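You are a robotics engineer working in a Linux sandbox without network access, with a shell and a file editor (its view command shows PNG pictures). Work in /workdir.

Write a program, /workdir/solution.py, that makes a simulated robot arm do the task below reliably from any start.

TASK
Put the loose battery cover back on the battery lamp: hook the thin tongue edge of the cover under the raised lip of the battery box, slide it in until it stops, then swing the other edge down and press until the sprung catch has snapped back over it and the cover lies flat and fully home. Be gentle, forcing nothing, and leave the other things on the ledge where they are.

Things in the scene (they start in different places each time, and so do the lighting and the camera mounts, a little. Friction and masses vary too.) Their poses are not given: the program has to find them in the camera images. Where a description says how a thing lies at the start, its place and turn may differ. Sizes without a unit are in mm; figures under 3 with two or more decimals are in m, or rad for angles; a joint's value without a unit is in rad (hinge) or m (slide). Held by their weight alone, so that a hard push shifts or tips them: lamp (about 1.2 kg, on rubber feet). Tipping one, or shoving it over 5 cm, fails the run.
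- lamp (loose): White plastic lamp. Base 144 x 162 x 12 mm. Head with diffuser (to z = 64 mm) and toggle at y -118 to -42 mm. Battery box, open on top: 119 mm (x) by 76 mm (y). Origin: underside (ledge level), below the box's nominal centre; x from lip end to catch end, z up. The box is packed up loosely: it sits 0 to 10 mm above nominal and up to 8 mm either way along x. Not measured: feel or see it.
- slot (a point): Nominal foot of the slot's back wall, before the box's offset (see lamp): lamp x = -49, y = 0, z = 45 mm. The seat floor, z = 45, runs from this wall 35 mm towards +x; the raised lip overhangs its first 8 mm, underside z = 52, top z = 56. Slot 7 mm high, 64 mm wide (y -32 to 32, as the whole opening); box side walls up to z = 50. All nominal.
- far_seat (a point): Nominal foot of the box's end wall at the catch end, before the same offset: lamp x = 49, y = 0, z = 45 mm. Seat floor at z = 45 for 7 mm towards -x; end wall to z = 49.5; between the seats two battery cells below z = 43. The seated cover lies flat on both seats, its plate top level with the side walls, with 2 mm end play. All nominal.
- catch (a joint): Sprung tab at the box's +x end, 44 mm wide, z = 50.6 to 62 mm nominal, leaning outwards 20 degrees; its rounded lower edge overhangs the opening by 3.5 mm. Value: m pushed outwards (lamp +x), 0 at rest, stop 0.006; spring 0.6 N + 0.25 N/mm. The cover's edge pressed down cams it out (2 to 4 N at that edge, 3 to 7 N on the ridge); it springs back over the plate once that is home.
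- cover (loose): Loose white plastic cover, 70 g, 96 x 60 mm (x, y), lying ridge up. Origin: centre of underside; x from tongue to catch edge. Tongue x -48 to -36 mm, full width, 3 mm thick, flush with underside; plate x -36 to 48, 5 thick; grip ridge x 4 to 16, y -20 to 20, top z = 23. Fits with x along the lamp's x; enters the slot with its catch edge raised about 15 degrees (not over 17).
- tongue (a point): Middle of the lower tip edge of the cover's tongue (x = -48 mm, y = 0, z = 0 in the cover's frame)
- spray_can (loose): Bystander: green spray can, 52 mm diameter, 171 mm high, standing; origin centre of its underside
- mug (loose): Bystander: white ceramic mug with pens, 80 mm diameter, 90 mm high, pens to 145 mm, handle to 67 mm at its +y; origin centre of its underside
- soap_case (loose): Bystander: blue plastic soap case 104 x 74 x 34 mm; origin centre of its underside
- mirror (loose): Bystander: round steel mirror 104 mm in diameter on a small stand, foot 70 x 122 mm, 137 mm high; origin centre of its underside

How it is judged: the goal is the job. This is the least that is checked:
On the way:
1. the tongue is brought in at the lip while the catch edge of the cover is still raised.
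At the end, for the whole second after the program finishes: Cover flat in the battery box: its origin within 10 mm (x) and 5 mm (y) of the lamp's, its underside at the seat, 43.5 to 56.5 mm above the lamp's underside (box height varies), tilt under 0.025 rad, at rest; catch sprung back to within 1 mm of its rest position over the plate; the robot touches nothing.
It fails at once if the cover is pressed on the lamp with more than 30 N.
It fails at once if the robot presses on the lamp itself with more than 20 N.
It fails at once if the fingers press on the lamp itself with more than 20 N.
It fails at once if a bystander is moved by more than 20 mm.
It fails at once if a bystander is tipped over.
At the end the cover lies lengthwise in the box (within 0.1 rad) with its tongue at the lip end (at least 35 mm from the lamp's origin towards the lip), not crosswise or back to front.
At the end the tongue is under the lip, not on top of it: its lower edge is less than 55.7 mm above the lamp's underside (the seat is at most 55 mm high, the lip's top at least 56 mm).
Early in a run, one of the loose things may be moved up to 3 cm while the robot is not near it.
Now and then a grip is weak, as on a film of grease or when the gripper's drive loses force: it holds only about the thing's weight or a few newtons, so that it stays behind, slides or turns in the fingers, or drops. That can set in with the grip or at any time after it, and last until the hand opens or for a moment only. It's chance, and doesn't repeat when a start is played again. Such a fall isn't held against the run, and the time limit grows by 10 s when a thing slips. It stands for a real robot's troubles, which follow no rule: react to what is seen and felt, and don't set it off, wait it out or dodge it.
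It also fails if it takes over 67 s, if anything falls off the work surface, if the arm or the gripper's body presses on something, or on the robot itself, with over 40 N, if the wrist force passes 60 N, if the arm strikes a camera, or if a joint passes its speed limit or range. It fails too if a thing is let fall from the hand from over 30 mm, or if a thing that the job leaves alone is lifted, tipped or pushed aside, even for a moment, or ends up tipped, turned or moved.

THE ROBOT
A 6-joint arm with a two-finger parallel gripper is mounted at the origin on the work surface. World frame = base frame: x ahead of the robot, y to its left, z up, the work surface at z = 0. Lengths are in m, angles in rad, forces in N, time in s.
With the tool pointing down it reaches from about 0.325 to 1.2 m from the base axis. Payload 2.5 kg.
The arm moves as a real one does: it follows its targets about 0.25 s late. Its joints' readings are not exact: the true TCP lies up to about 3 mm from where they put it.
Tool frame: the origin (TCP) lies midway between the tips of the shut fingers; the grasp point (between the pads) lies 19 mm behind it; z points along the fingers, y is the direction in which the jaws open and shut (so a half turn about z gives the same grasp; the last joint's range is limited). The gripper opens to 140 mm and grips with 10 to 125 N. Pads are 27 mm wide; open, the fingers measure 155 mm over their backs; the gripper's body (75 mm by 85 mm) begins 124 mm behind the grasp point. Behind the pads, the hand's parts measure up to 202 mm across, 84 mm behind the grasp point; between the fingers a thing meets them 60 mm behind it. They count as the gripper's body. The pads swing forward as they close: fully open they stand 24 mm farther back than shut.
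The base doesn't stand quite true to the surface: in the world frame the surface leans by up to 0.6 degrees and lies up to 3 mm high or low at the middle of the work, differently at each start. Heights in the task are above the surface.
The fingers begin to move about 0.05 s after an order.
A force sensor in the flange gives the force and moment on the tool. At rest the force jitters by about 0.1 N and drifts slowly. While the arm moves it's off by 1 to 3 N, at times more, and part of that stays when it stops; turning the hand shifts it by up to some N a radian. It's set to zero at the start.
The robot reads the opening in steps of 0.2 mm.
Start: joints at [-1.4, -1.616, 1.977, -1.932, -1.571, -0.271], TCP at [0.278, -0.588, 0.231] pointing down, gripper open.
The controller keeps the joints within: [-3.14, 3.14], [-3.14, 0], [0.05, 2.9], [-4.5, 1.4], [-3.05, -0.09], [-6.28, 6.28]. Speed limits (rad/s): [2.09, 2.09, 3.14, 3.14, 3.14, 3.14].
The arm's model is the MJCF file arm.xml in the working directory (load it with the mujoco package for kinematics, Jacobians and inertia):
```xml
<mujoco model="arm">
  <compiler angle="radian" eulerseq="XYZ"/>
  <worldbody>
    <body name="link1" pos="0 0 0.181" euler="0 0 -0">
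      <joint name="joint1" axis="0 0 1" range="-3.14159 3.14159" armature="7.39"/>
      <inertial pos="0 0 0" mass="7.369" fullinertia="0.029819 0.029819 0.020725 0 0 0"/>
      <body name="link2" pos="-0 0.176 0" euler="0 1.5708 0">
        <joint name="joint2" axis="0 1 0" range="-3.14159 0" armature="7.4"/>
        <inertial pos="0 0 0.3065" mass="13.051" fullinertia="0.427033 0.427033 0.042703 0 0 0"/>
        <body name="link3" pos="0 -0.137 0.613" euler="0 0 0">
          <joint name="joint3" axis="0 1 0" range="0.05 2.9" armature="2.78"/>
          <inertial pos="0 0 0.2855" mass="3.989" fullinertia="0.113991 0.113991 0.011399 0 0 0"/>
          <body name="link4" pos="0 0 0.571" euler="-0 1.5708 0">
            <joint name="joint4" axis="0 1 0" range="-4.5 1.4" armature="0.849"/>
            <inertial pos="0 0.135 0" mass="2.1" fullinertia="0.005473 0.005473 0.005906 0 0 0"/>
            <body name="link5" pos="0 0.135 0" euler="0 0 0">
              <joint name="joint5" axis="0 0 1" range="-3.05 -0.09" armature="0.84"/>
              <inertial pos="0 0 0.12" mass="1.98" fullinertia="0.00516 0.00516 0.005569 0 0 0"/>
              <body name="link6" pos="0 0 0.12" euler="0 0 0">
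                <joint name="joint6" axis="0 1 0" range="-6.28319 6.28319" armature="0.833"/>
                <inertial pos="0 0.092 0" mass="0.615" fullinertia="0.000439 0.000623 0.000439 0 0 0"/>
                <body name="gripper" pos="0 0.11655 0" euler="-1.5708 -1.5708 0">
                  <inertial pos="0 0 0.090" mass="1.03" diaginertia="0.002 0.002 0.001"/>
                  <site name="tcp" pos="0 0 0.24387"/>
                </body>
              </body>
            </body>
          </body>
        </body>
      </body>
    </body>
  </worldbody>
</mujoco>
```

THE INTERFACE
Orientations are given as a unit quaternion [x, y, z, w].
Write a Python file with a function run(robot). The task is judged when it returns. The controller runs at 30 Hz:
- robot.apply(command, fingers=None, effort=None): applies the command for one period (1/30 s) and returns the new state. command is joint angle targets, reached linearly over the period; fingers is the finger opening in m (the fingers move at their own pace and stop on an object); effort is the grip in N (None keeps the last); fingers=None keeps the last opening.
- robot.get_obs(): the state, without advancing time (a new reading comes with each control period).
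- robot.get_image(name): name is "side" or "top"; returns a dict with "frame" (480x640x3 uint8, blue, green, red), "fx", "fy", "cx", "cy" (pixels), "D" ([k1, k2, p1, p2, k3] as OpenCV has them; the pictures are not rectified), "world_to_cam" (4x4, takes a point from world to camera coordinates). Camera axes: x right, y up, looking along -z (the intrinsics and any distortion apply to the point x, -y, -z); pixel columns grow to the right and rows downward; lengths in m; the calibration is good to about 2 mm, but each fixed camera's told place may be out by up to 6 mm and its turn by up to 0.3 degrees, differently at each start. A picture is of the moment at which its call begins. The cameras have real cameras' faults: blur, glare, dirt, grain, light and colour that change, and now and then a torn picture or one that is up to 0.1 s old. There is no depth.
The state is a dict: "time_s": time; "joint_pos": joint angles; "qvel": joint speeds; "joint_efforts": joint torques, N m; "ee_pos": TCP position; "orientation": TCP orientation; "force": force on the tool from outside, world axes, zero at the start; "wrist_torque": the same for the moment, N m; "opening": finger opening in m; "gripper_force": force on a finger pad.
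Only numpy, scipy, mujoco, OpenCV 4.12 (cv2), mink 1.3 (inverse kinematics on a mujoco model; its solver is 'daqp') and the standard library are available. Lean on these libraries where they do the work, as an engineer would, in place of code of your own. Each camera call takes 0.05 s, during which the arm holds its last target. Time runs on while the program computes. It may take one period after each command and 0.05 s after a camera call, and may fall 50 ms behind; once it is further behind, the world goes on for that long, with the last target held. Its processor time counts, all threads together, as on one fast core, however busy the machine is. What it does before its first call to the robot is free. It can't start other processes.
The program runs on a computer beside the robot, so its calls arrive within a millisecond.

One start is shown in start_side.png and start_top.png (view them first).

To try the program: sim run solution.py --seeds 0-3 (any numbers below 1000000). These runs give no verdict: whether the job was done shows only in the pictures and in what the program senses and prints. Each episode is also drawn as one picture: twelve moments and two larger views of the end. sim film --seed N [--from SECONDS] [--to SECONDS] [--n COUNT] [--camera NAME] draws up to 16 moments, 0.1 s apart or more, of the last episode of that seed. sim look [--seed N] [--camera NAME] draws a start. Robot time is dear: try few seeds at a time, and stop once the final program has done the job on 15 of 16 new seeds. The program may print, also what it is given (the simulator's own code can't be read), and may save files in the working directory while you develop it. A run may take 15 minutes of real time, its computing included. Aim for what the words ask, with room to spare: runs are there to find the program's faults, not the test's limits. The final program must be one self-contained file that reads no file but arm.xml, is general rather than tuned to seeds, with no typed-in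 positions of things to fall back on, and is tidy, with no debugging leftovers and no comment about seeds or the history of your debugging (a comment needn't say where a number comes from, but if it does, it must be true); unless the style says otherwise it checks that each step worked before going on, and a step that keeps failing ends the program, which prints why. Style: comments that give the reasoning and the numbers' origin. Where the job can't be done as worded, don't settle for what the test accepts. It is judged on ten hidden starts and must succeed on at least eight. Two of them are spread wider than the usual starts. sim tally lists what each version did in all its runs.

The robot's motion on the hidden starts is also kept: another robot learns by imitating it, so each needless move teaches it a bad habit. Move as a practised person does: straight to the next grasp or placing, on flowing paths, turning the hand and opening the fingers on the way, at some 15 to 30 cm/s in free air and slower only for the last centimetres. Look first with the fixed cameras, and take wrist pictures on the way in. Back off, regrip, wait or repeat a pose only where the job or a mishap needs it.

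View /workdir/start_side.png

View /workdir/start_top.png

```bash
cd /workdir; ls -la; cat arm.xml | head -5; sim --help; sim run --help; sim look --help; sim film --help; nproc; python -V
```

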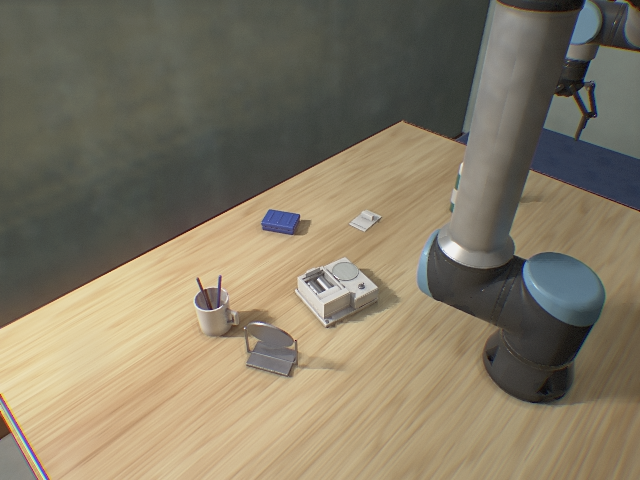

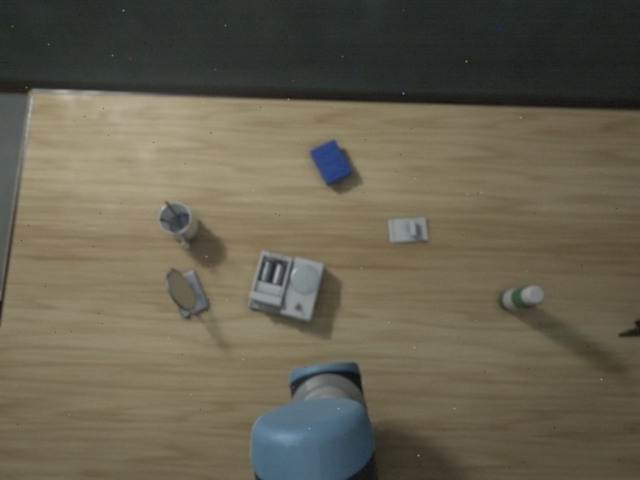

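```text
total 728
drwxr-xr-x  3 agent agent   4096 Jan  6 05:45 .
drwxr-xr-x 23 root  root    4096 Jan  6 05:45 ..
-rw-r--r--  1 agent agent   1916 Jan  1  1970 arm.xml
drwxr-xr-x  2 agent agent   4096 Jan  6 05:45 pics
-rw-r--r--  1 agent agent 420580 Jan  1  1970 start_side.png
-rw-r--r--  1 agent agent 304934 Jan  1  1970 start_top.png
<mujoco model="arm">
  <compiler angle="radian" eulerseq="XYZ"/>
  <worldbody>
    <body name="link1" pos="0 0 0.181" euler="0 0 -0">
      <joint name="joint1" axis="0 0 1" range="-3.14159 3.14159" armature="7.39"/>
usage: sim [-h] {run,look,film,tally} ...

positional arguments:
  {run,look,film,tally}

options:
  -h, --help            show this help message and exit
usage: sim run [-h] [--seeds SEEDS] [--film] program

positional arguments:
  program

options:
  -h, --help     show this help message and exit
  --seeds SEEDS
  --film
usage: sim look [-h] [--seed SEED] [--camera CAMERA]

options:
  -h, --help       show this help message and exit
  --seed SEED
  --camera CAMERA
usage: sim film [-h] [--seed SEED] [--from START] [--to STOP] [--n N]
                [--camera CAMERA]

options:
  -h, --help       show this help message and exit
  --seed SEED
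  --from START
  --to STOP
  --n N
  --camera CAMERA
4
Python 3.13.15
```

```bash
cd /workdir; mkdir -p dev data; cat > dev/grab.py <<'E'
import pickle, time, numpy as np, os
def run(robot):
    o=robot.get_obs()
    ims={n:[robot.get_image(n) for _ in range(4)] for n in ("top","side")}
    k=len(os.listdir('data'))
    pickle.dump((o,ims),open(f'data/g{time.time():.3f}.pkl','wb'))
    print(o)
    for n in ims: print({k:v for k,v in ims[n][0].items() if k!='frame'})
E
sim run dev/grab.py --seeds 0-1; ls data pics; sim look --seed 2; sim tally
```

```text
seed 0: ran (1.7 s)
  peaks (forces smoothed over 0.04 s; joint_speed as a share of its limit): {'wrist_N': 0.04, 'joint_speed': 0.0}
  printed:
    {'time_s': 0.0, 'joint_pos': array([-1.40000116, -1.61630041,  1.97740205, -1.93189964, -1.57079901,
           -0.27100314]), 'qvel': array([ 0.00081075, -0.00028021, -0.0022817 , -0.0005329 , -0.00154505,
           -0.00013167]), 'joint_efforts': array([-1.88579714e-01, -3.95171113e+01, -4.47630502e+01, -4.30864568e+00,
            3.06690775e-03,  1.00019836e-02]), 'ee_pos': array([ 0.27791558, -0.58760489,  0.23121249]), 'orientation': array([ 8.44856734e-01, -5.34992615e-01, -4.32354516e-07,  1.52073297e-06]), 'force': array([0., 0., 0.]), 'wrist_torque': array([-3.74850963e-05, -5.27427280e-04,  3.19046247e-04]), 'gripper_force': 0.0, 'opening': 0.13999999999999999}
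    {'fx': 534.63, 'fy': 534.63, 'cx': 319.5, 'cy': 239.5, 'D': array([0., 0., 0., 0., 0.]), 'world_to_cam': array([[-0.02277256, -0.9997101 , -0.00781776,  0.05563658],
           [ 0.97557473, -0.02393036,  0.21836046, -0.58097764],
           [-0.21848424, -0.00265418,  0.97583687, -1.21193384],
           [ 0.        ,  0.        ,  0.        ,  1.        ]])}
    {'fx': 462.02, 'fy': 462.15999999999997, 'cx': 323.15333333333336, 'cy': 241.62666666666667, 'D': array([ 5.900e-03, -4.444e-02, -1.500e-04, -7.000e-05,  3.001e-02]), 'world_to_cam': array([[-0.71476857, -0.69929137,  0.00987245,  0.44670518],
           [ 0.43977934, -0.43844718,  0.78381005, -0.28115827],
           [-0.54378306,  0.56458449,  0.62092216, -1.00498564],
           [ 0.        ,  0.        ,  0.        ,  1.        ]])}
seed 1: ran (1.7 s)
  peaks (forces smoothed over 0.04 s; joint_speed as a share of its limit): {'wrist_N': 0.03, 'joint_speed': 0.0}
  printed:
    {'time_s': 0.0, 'joint_pos': array([-1.39999978, -1.61629915,  1.97740002, -1.93190094, -1.57079865,
           -0.27099928]), 'qvel': array([-0.00020488,  0.00026747, -0.00117966, -0.00018686,  0.00234836,
            0.00144728]), 'joint_efforts': array([ 3.30041933e-01, -3.99282754e+01, -4.46650335e+01, -4.29388501e+00,
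            5.13639619e-02,  2.31592499e-02]), 'ee_pos': array([ 0.2779168 , -0.58760613,  0.23121318]), 'orientation': array([ 8.44856070e-01, -5.34993665e-01,  3.95692193e-07,  2.16956624e-06]), 'force': array([0., 0., 0.]), 'wrist_torque': array([0.00611318, 0.00407522, 0.00230351]), 'gripper_force': 0.0, 'opening': 0.13999999999999999}
    {'fx': 534.63, 'fy': 534.63, 'cx': 319.5, 'cy': 239.5, 'D': array([0., 0., 0., 0., 0.]), 'world_to_cam': array([[-3.71743360e-02, -9.99268967e-01, -8.92194001e-03,
             7.99467925e-02],
           [ 9.75398972e-01, -3.82247738e-02,  2.17107605e-01,
            -5.75946651e-01],
           [-2.17289931e-01, -6.31620059e-04,  9.76106903e-01,
            -1.23431232e+00],
           [ 0.00000000e+00,  0.00000000e+00,  0.00000000e+00,
             1.00000000e+00]])}
    {'fx': 462.02, 'fy': 462.15999999999997, 'cx': 323.15333333333336, 'cy': 241.62666666666667, 'D': array([ 5.900e-03, -4.444e-02, -1.500e-04, -7.000e-05,  3.001e-02]), 'world_to_cam': array([[-0.73439626, -0.67863519, -0.01078947,  0.46449239],
           [ 0.41966266, -0.46652386,  0.77861334, -0.26121751],
           [-0.53342796,  0.56728279,  0.62741123, -1.02701062],
           [ 0.        ,  0.        ,  0.        ,  1.        ]])}
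2 run
data:
g1799214344.708.pkl
g1799214344.750.pkl

pics:
picture: /workdir/pics/look_1.png
version 1, dev/grab.py: 2 runs, on seeds 0-1; peak wrist force 0 N, highest fall 0 mm, largest shift of a thing to be left alone 0 mm
The program as it stands hasn't run.
```

```bash
cd /workdir; cat > dev/grab.py <<'E'
import pickle, time, numpy as np, os
def run(robot):
    o=robot.get_obs()
    ims={n:[robot.get_image(n) for _ in range(4)] for n in ("top","side")}
    pickle.dump((o,ims),open(f'data/g{time.time():.3f}.pkl','wb'))
    print(ims['top'][0]['world_to_cam'][0,3])
E
sim run dev/grab.py --seeds 2-11 | grep -v peaks; python - <<'E'
import pickle,glob,cv2,numpy as np
fs=sorted(glob.glob('data/g*.pkl'))
T=[];S=[]
for f in fs:
    o,ims=pickle.load(open(f,'rb'));print(f,ims['top'][0]['world_to_cam'][0,3])
    T.append(ims['top'][0]['frame']);S.append(ims['side'][0]['frame'])
for n,A in(('T',T),('S',S)):
    cv2.imwrite(f'pics/all{n}.png',np.vstack([np.hstack(A[i:i+3]) for i in range(0,12,3)]))
E
```

View /workdir/pics/look_1.png

View /workdir/pics/allT.png

View /workdir/pics/allS.png

```text
seed 2: ran (1.7 s)
  printed:
    0.09544185194864498
seed 3: ran (1.7 s)
  printed:
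    0.05511329939025732
seed 4: ran (1.7 s)
  printed:
    0.015834106875632623
seed 5: ran (1.7 s)
  printed:
    0.09949210921923843
seed 6: ran (1.7 s)
  printed:
    0.0263176920452655
seed 7: ran (1.7 s)
  printed:
    0.009776677389267149
seed 8: ran (1.7 s)
  printed:
    0.08458057435538892
seed 9: ran (1.7 s)
  printed:
    0.07519817999495709
seed 10: ran (1.7 s)
  printed:
    0.025152298645386706
seed 11: ran (1.7 s)
  printed:
    0.03465170411484383
10 run
data/g1799214344.708.pkl 0.07994679254303554
data/g1799214344.750.pkl 0.05563658463918546
data/g1799214364.972.pkl 0.09544185194864498
data/g1799214365.922.pkl 0.05511329939025732
data/g1799214365.996.pkl 0.015834106875632623
data/g1799214366.969.pkl 0.09949210921923843
data/g1799214374.717.pkl 0.0263176920452655
data/g1799214375.812.pkl 0.009776677389267149
data/g1799214376.747.pkl 0.08458057435538892
data/g1799214378.183.pkl 0.07519817999495709
data/g1799214384.641.pkl 0.03465170411484383
data/g1799214384.808.pkl 0.025152298645386706
```

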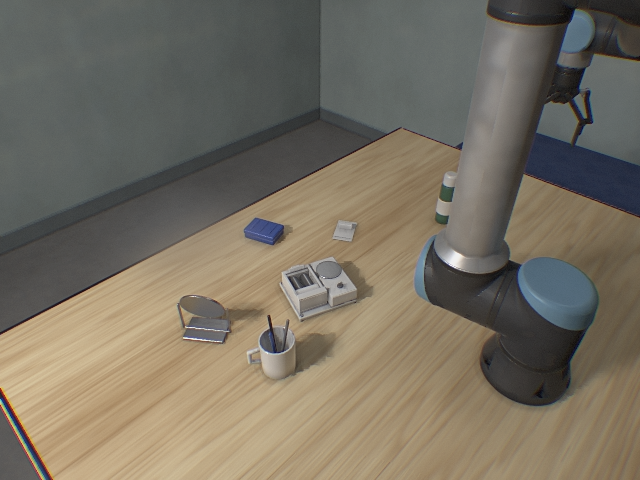

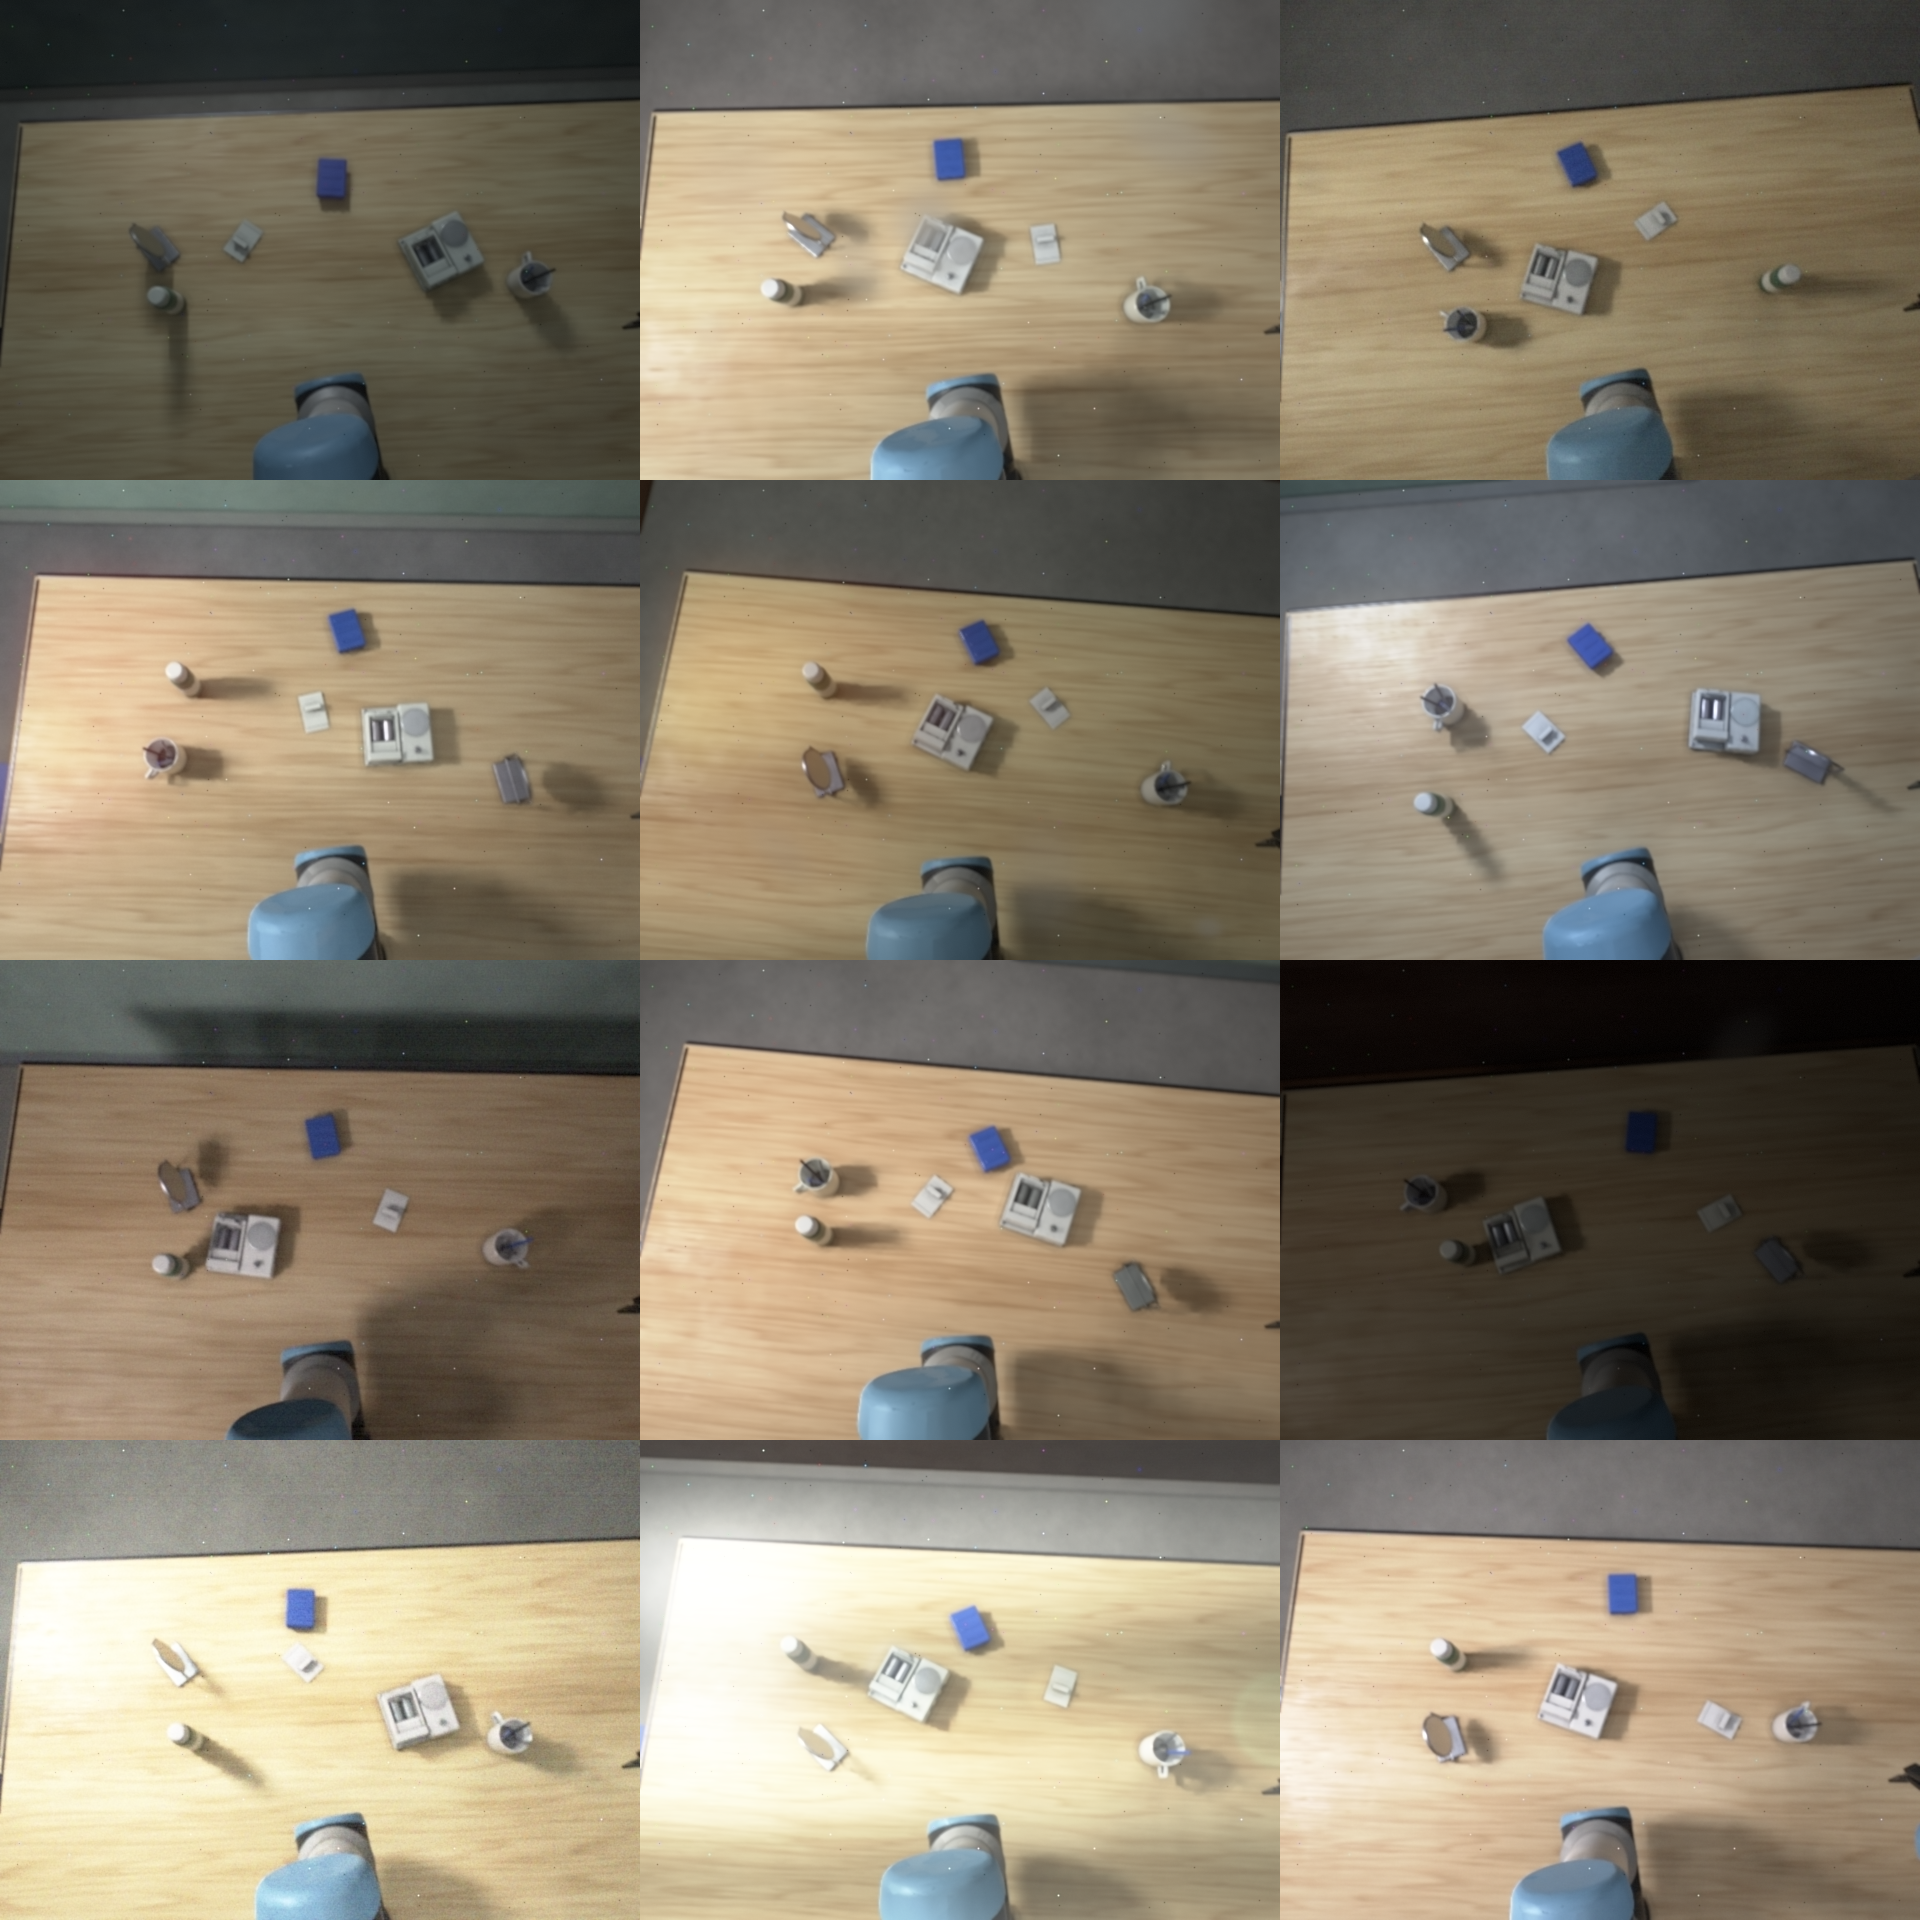

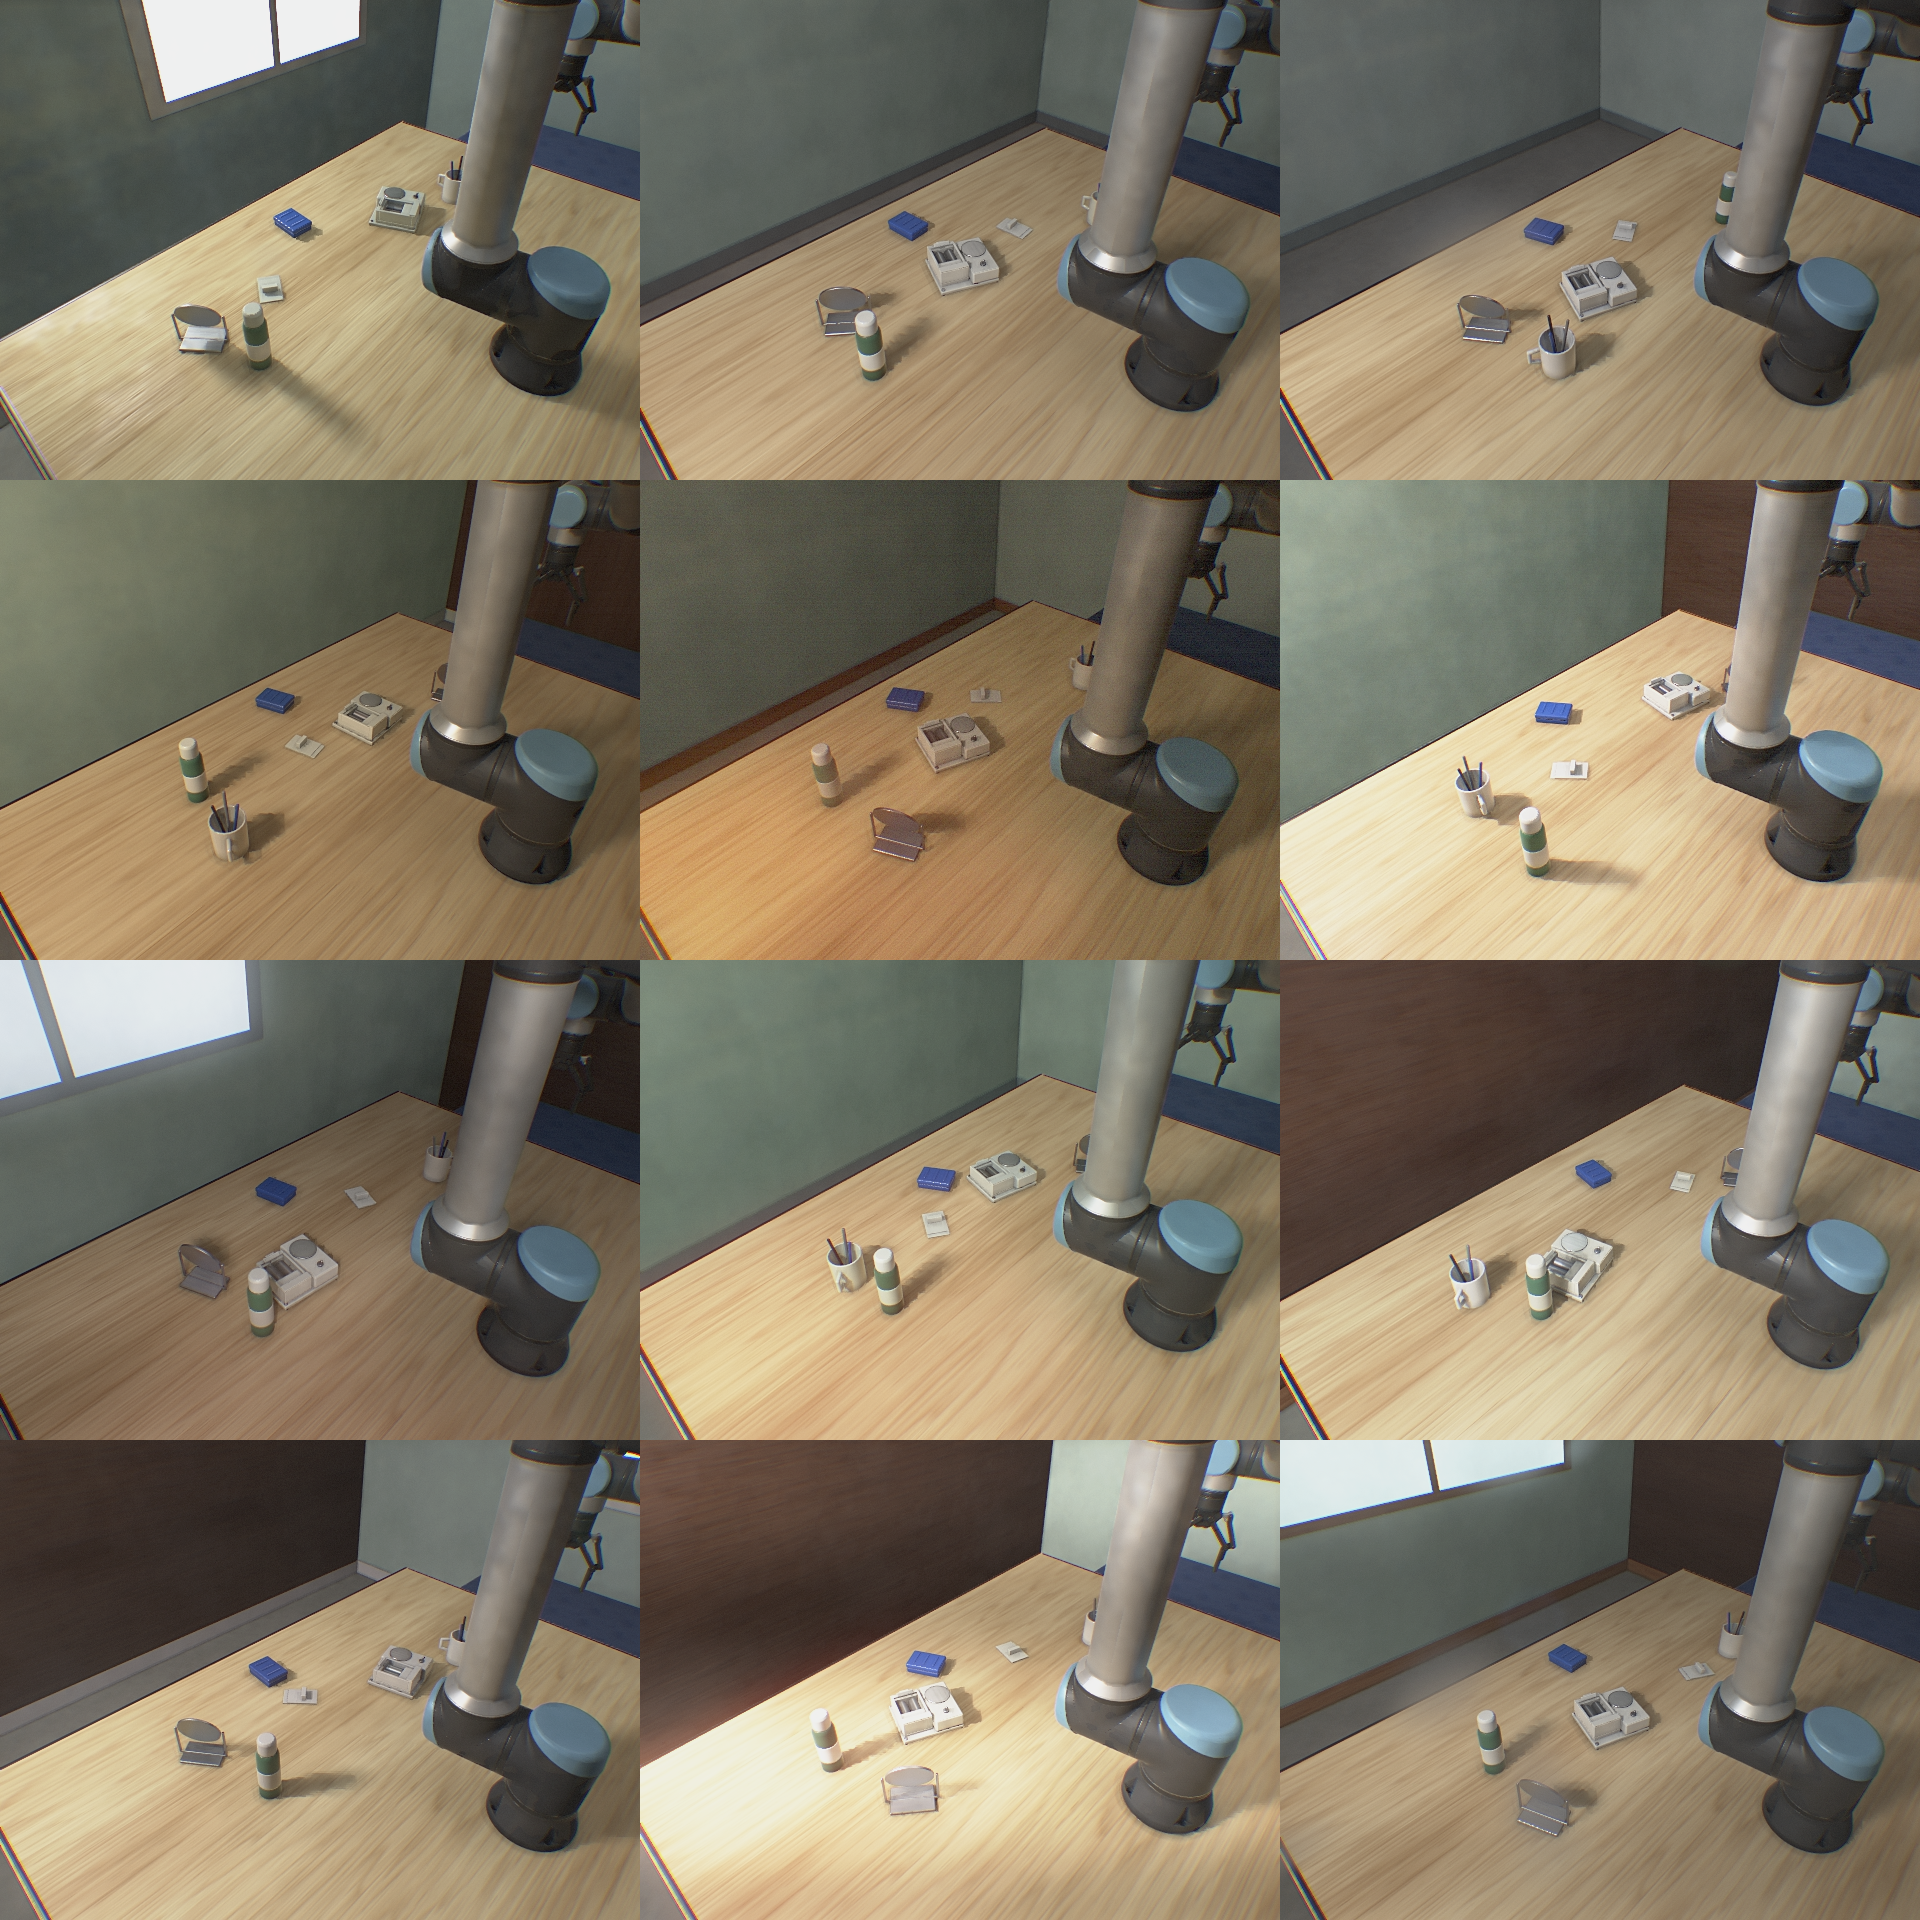

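```bash
cd /workdir; python - <<'E'
import pickle,glob,cv2,numpy as np
fs=sorted(glob.glob('data/g*.pkl'))
D=[pickle.load(open(f,'rb'))[1] for f in fs]
def crop(i,n,u,v,r=55,s=6):
    a=np.mean([x['frame'] for x in D[i][n]],0)[v-r:v+r,u-r:u+r]
    a=(a-a.min())/(a.max()-a.min())*255
    return cv2.resize(a,None,fx=s,fy=s,interpolation=cv2.INTER_CUBIC).clip(0,255).astype(np.uint8)
cv2.imwrite('pics/z.png',np.vstack([np.hstack([crop(2,'top',280,278),crop(3,'top',397,255),crop(11,'top',297,260)]),np.hstack([crop(2,'side',320,287),crop(3,'side',368,238),crop(11,'side',332,277)]),
np.hstack([crop(1,'side',322,265),crop(0,'side',397,208),crop(7,'side',362,217)])]))
c=lambda *a:crop(*a,r=30,s=8)
cv2.imwrite('pics/z2.png',np.vstack([np.hstack([c(2,'top',375,220),c(3,'top',313,231),c(9,'top',302,222),c(10,'top',421,246)]),np.hstack([c(2,'side',345,231),c(3,'side',304,266),c(9,'side',300,256),c(10,'side',372,211)])]))
E
```

View /workdir/pics/z.png

View /workdir/pics/z2.png

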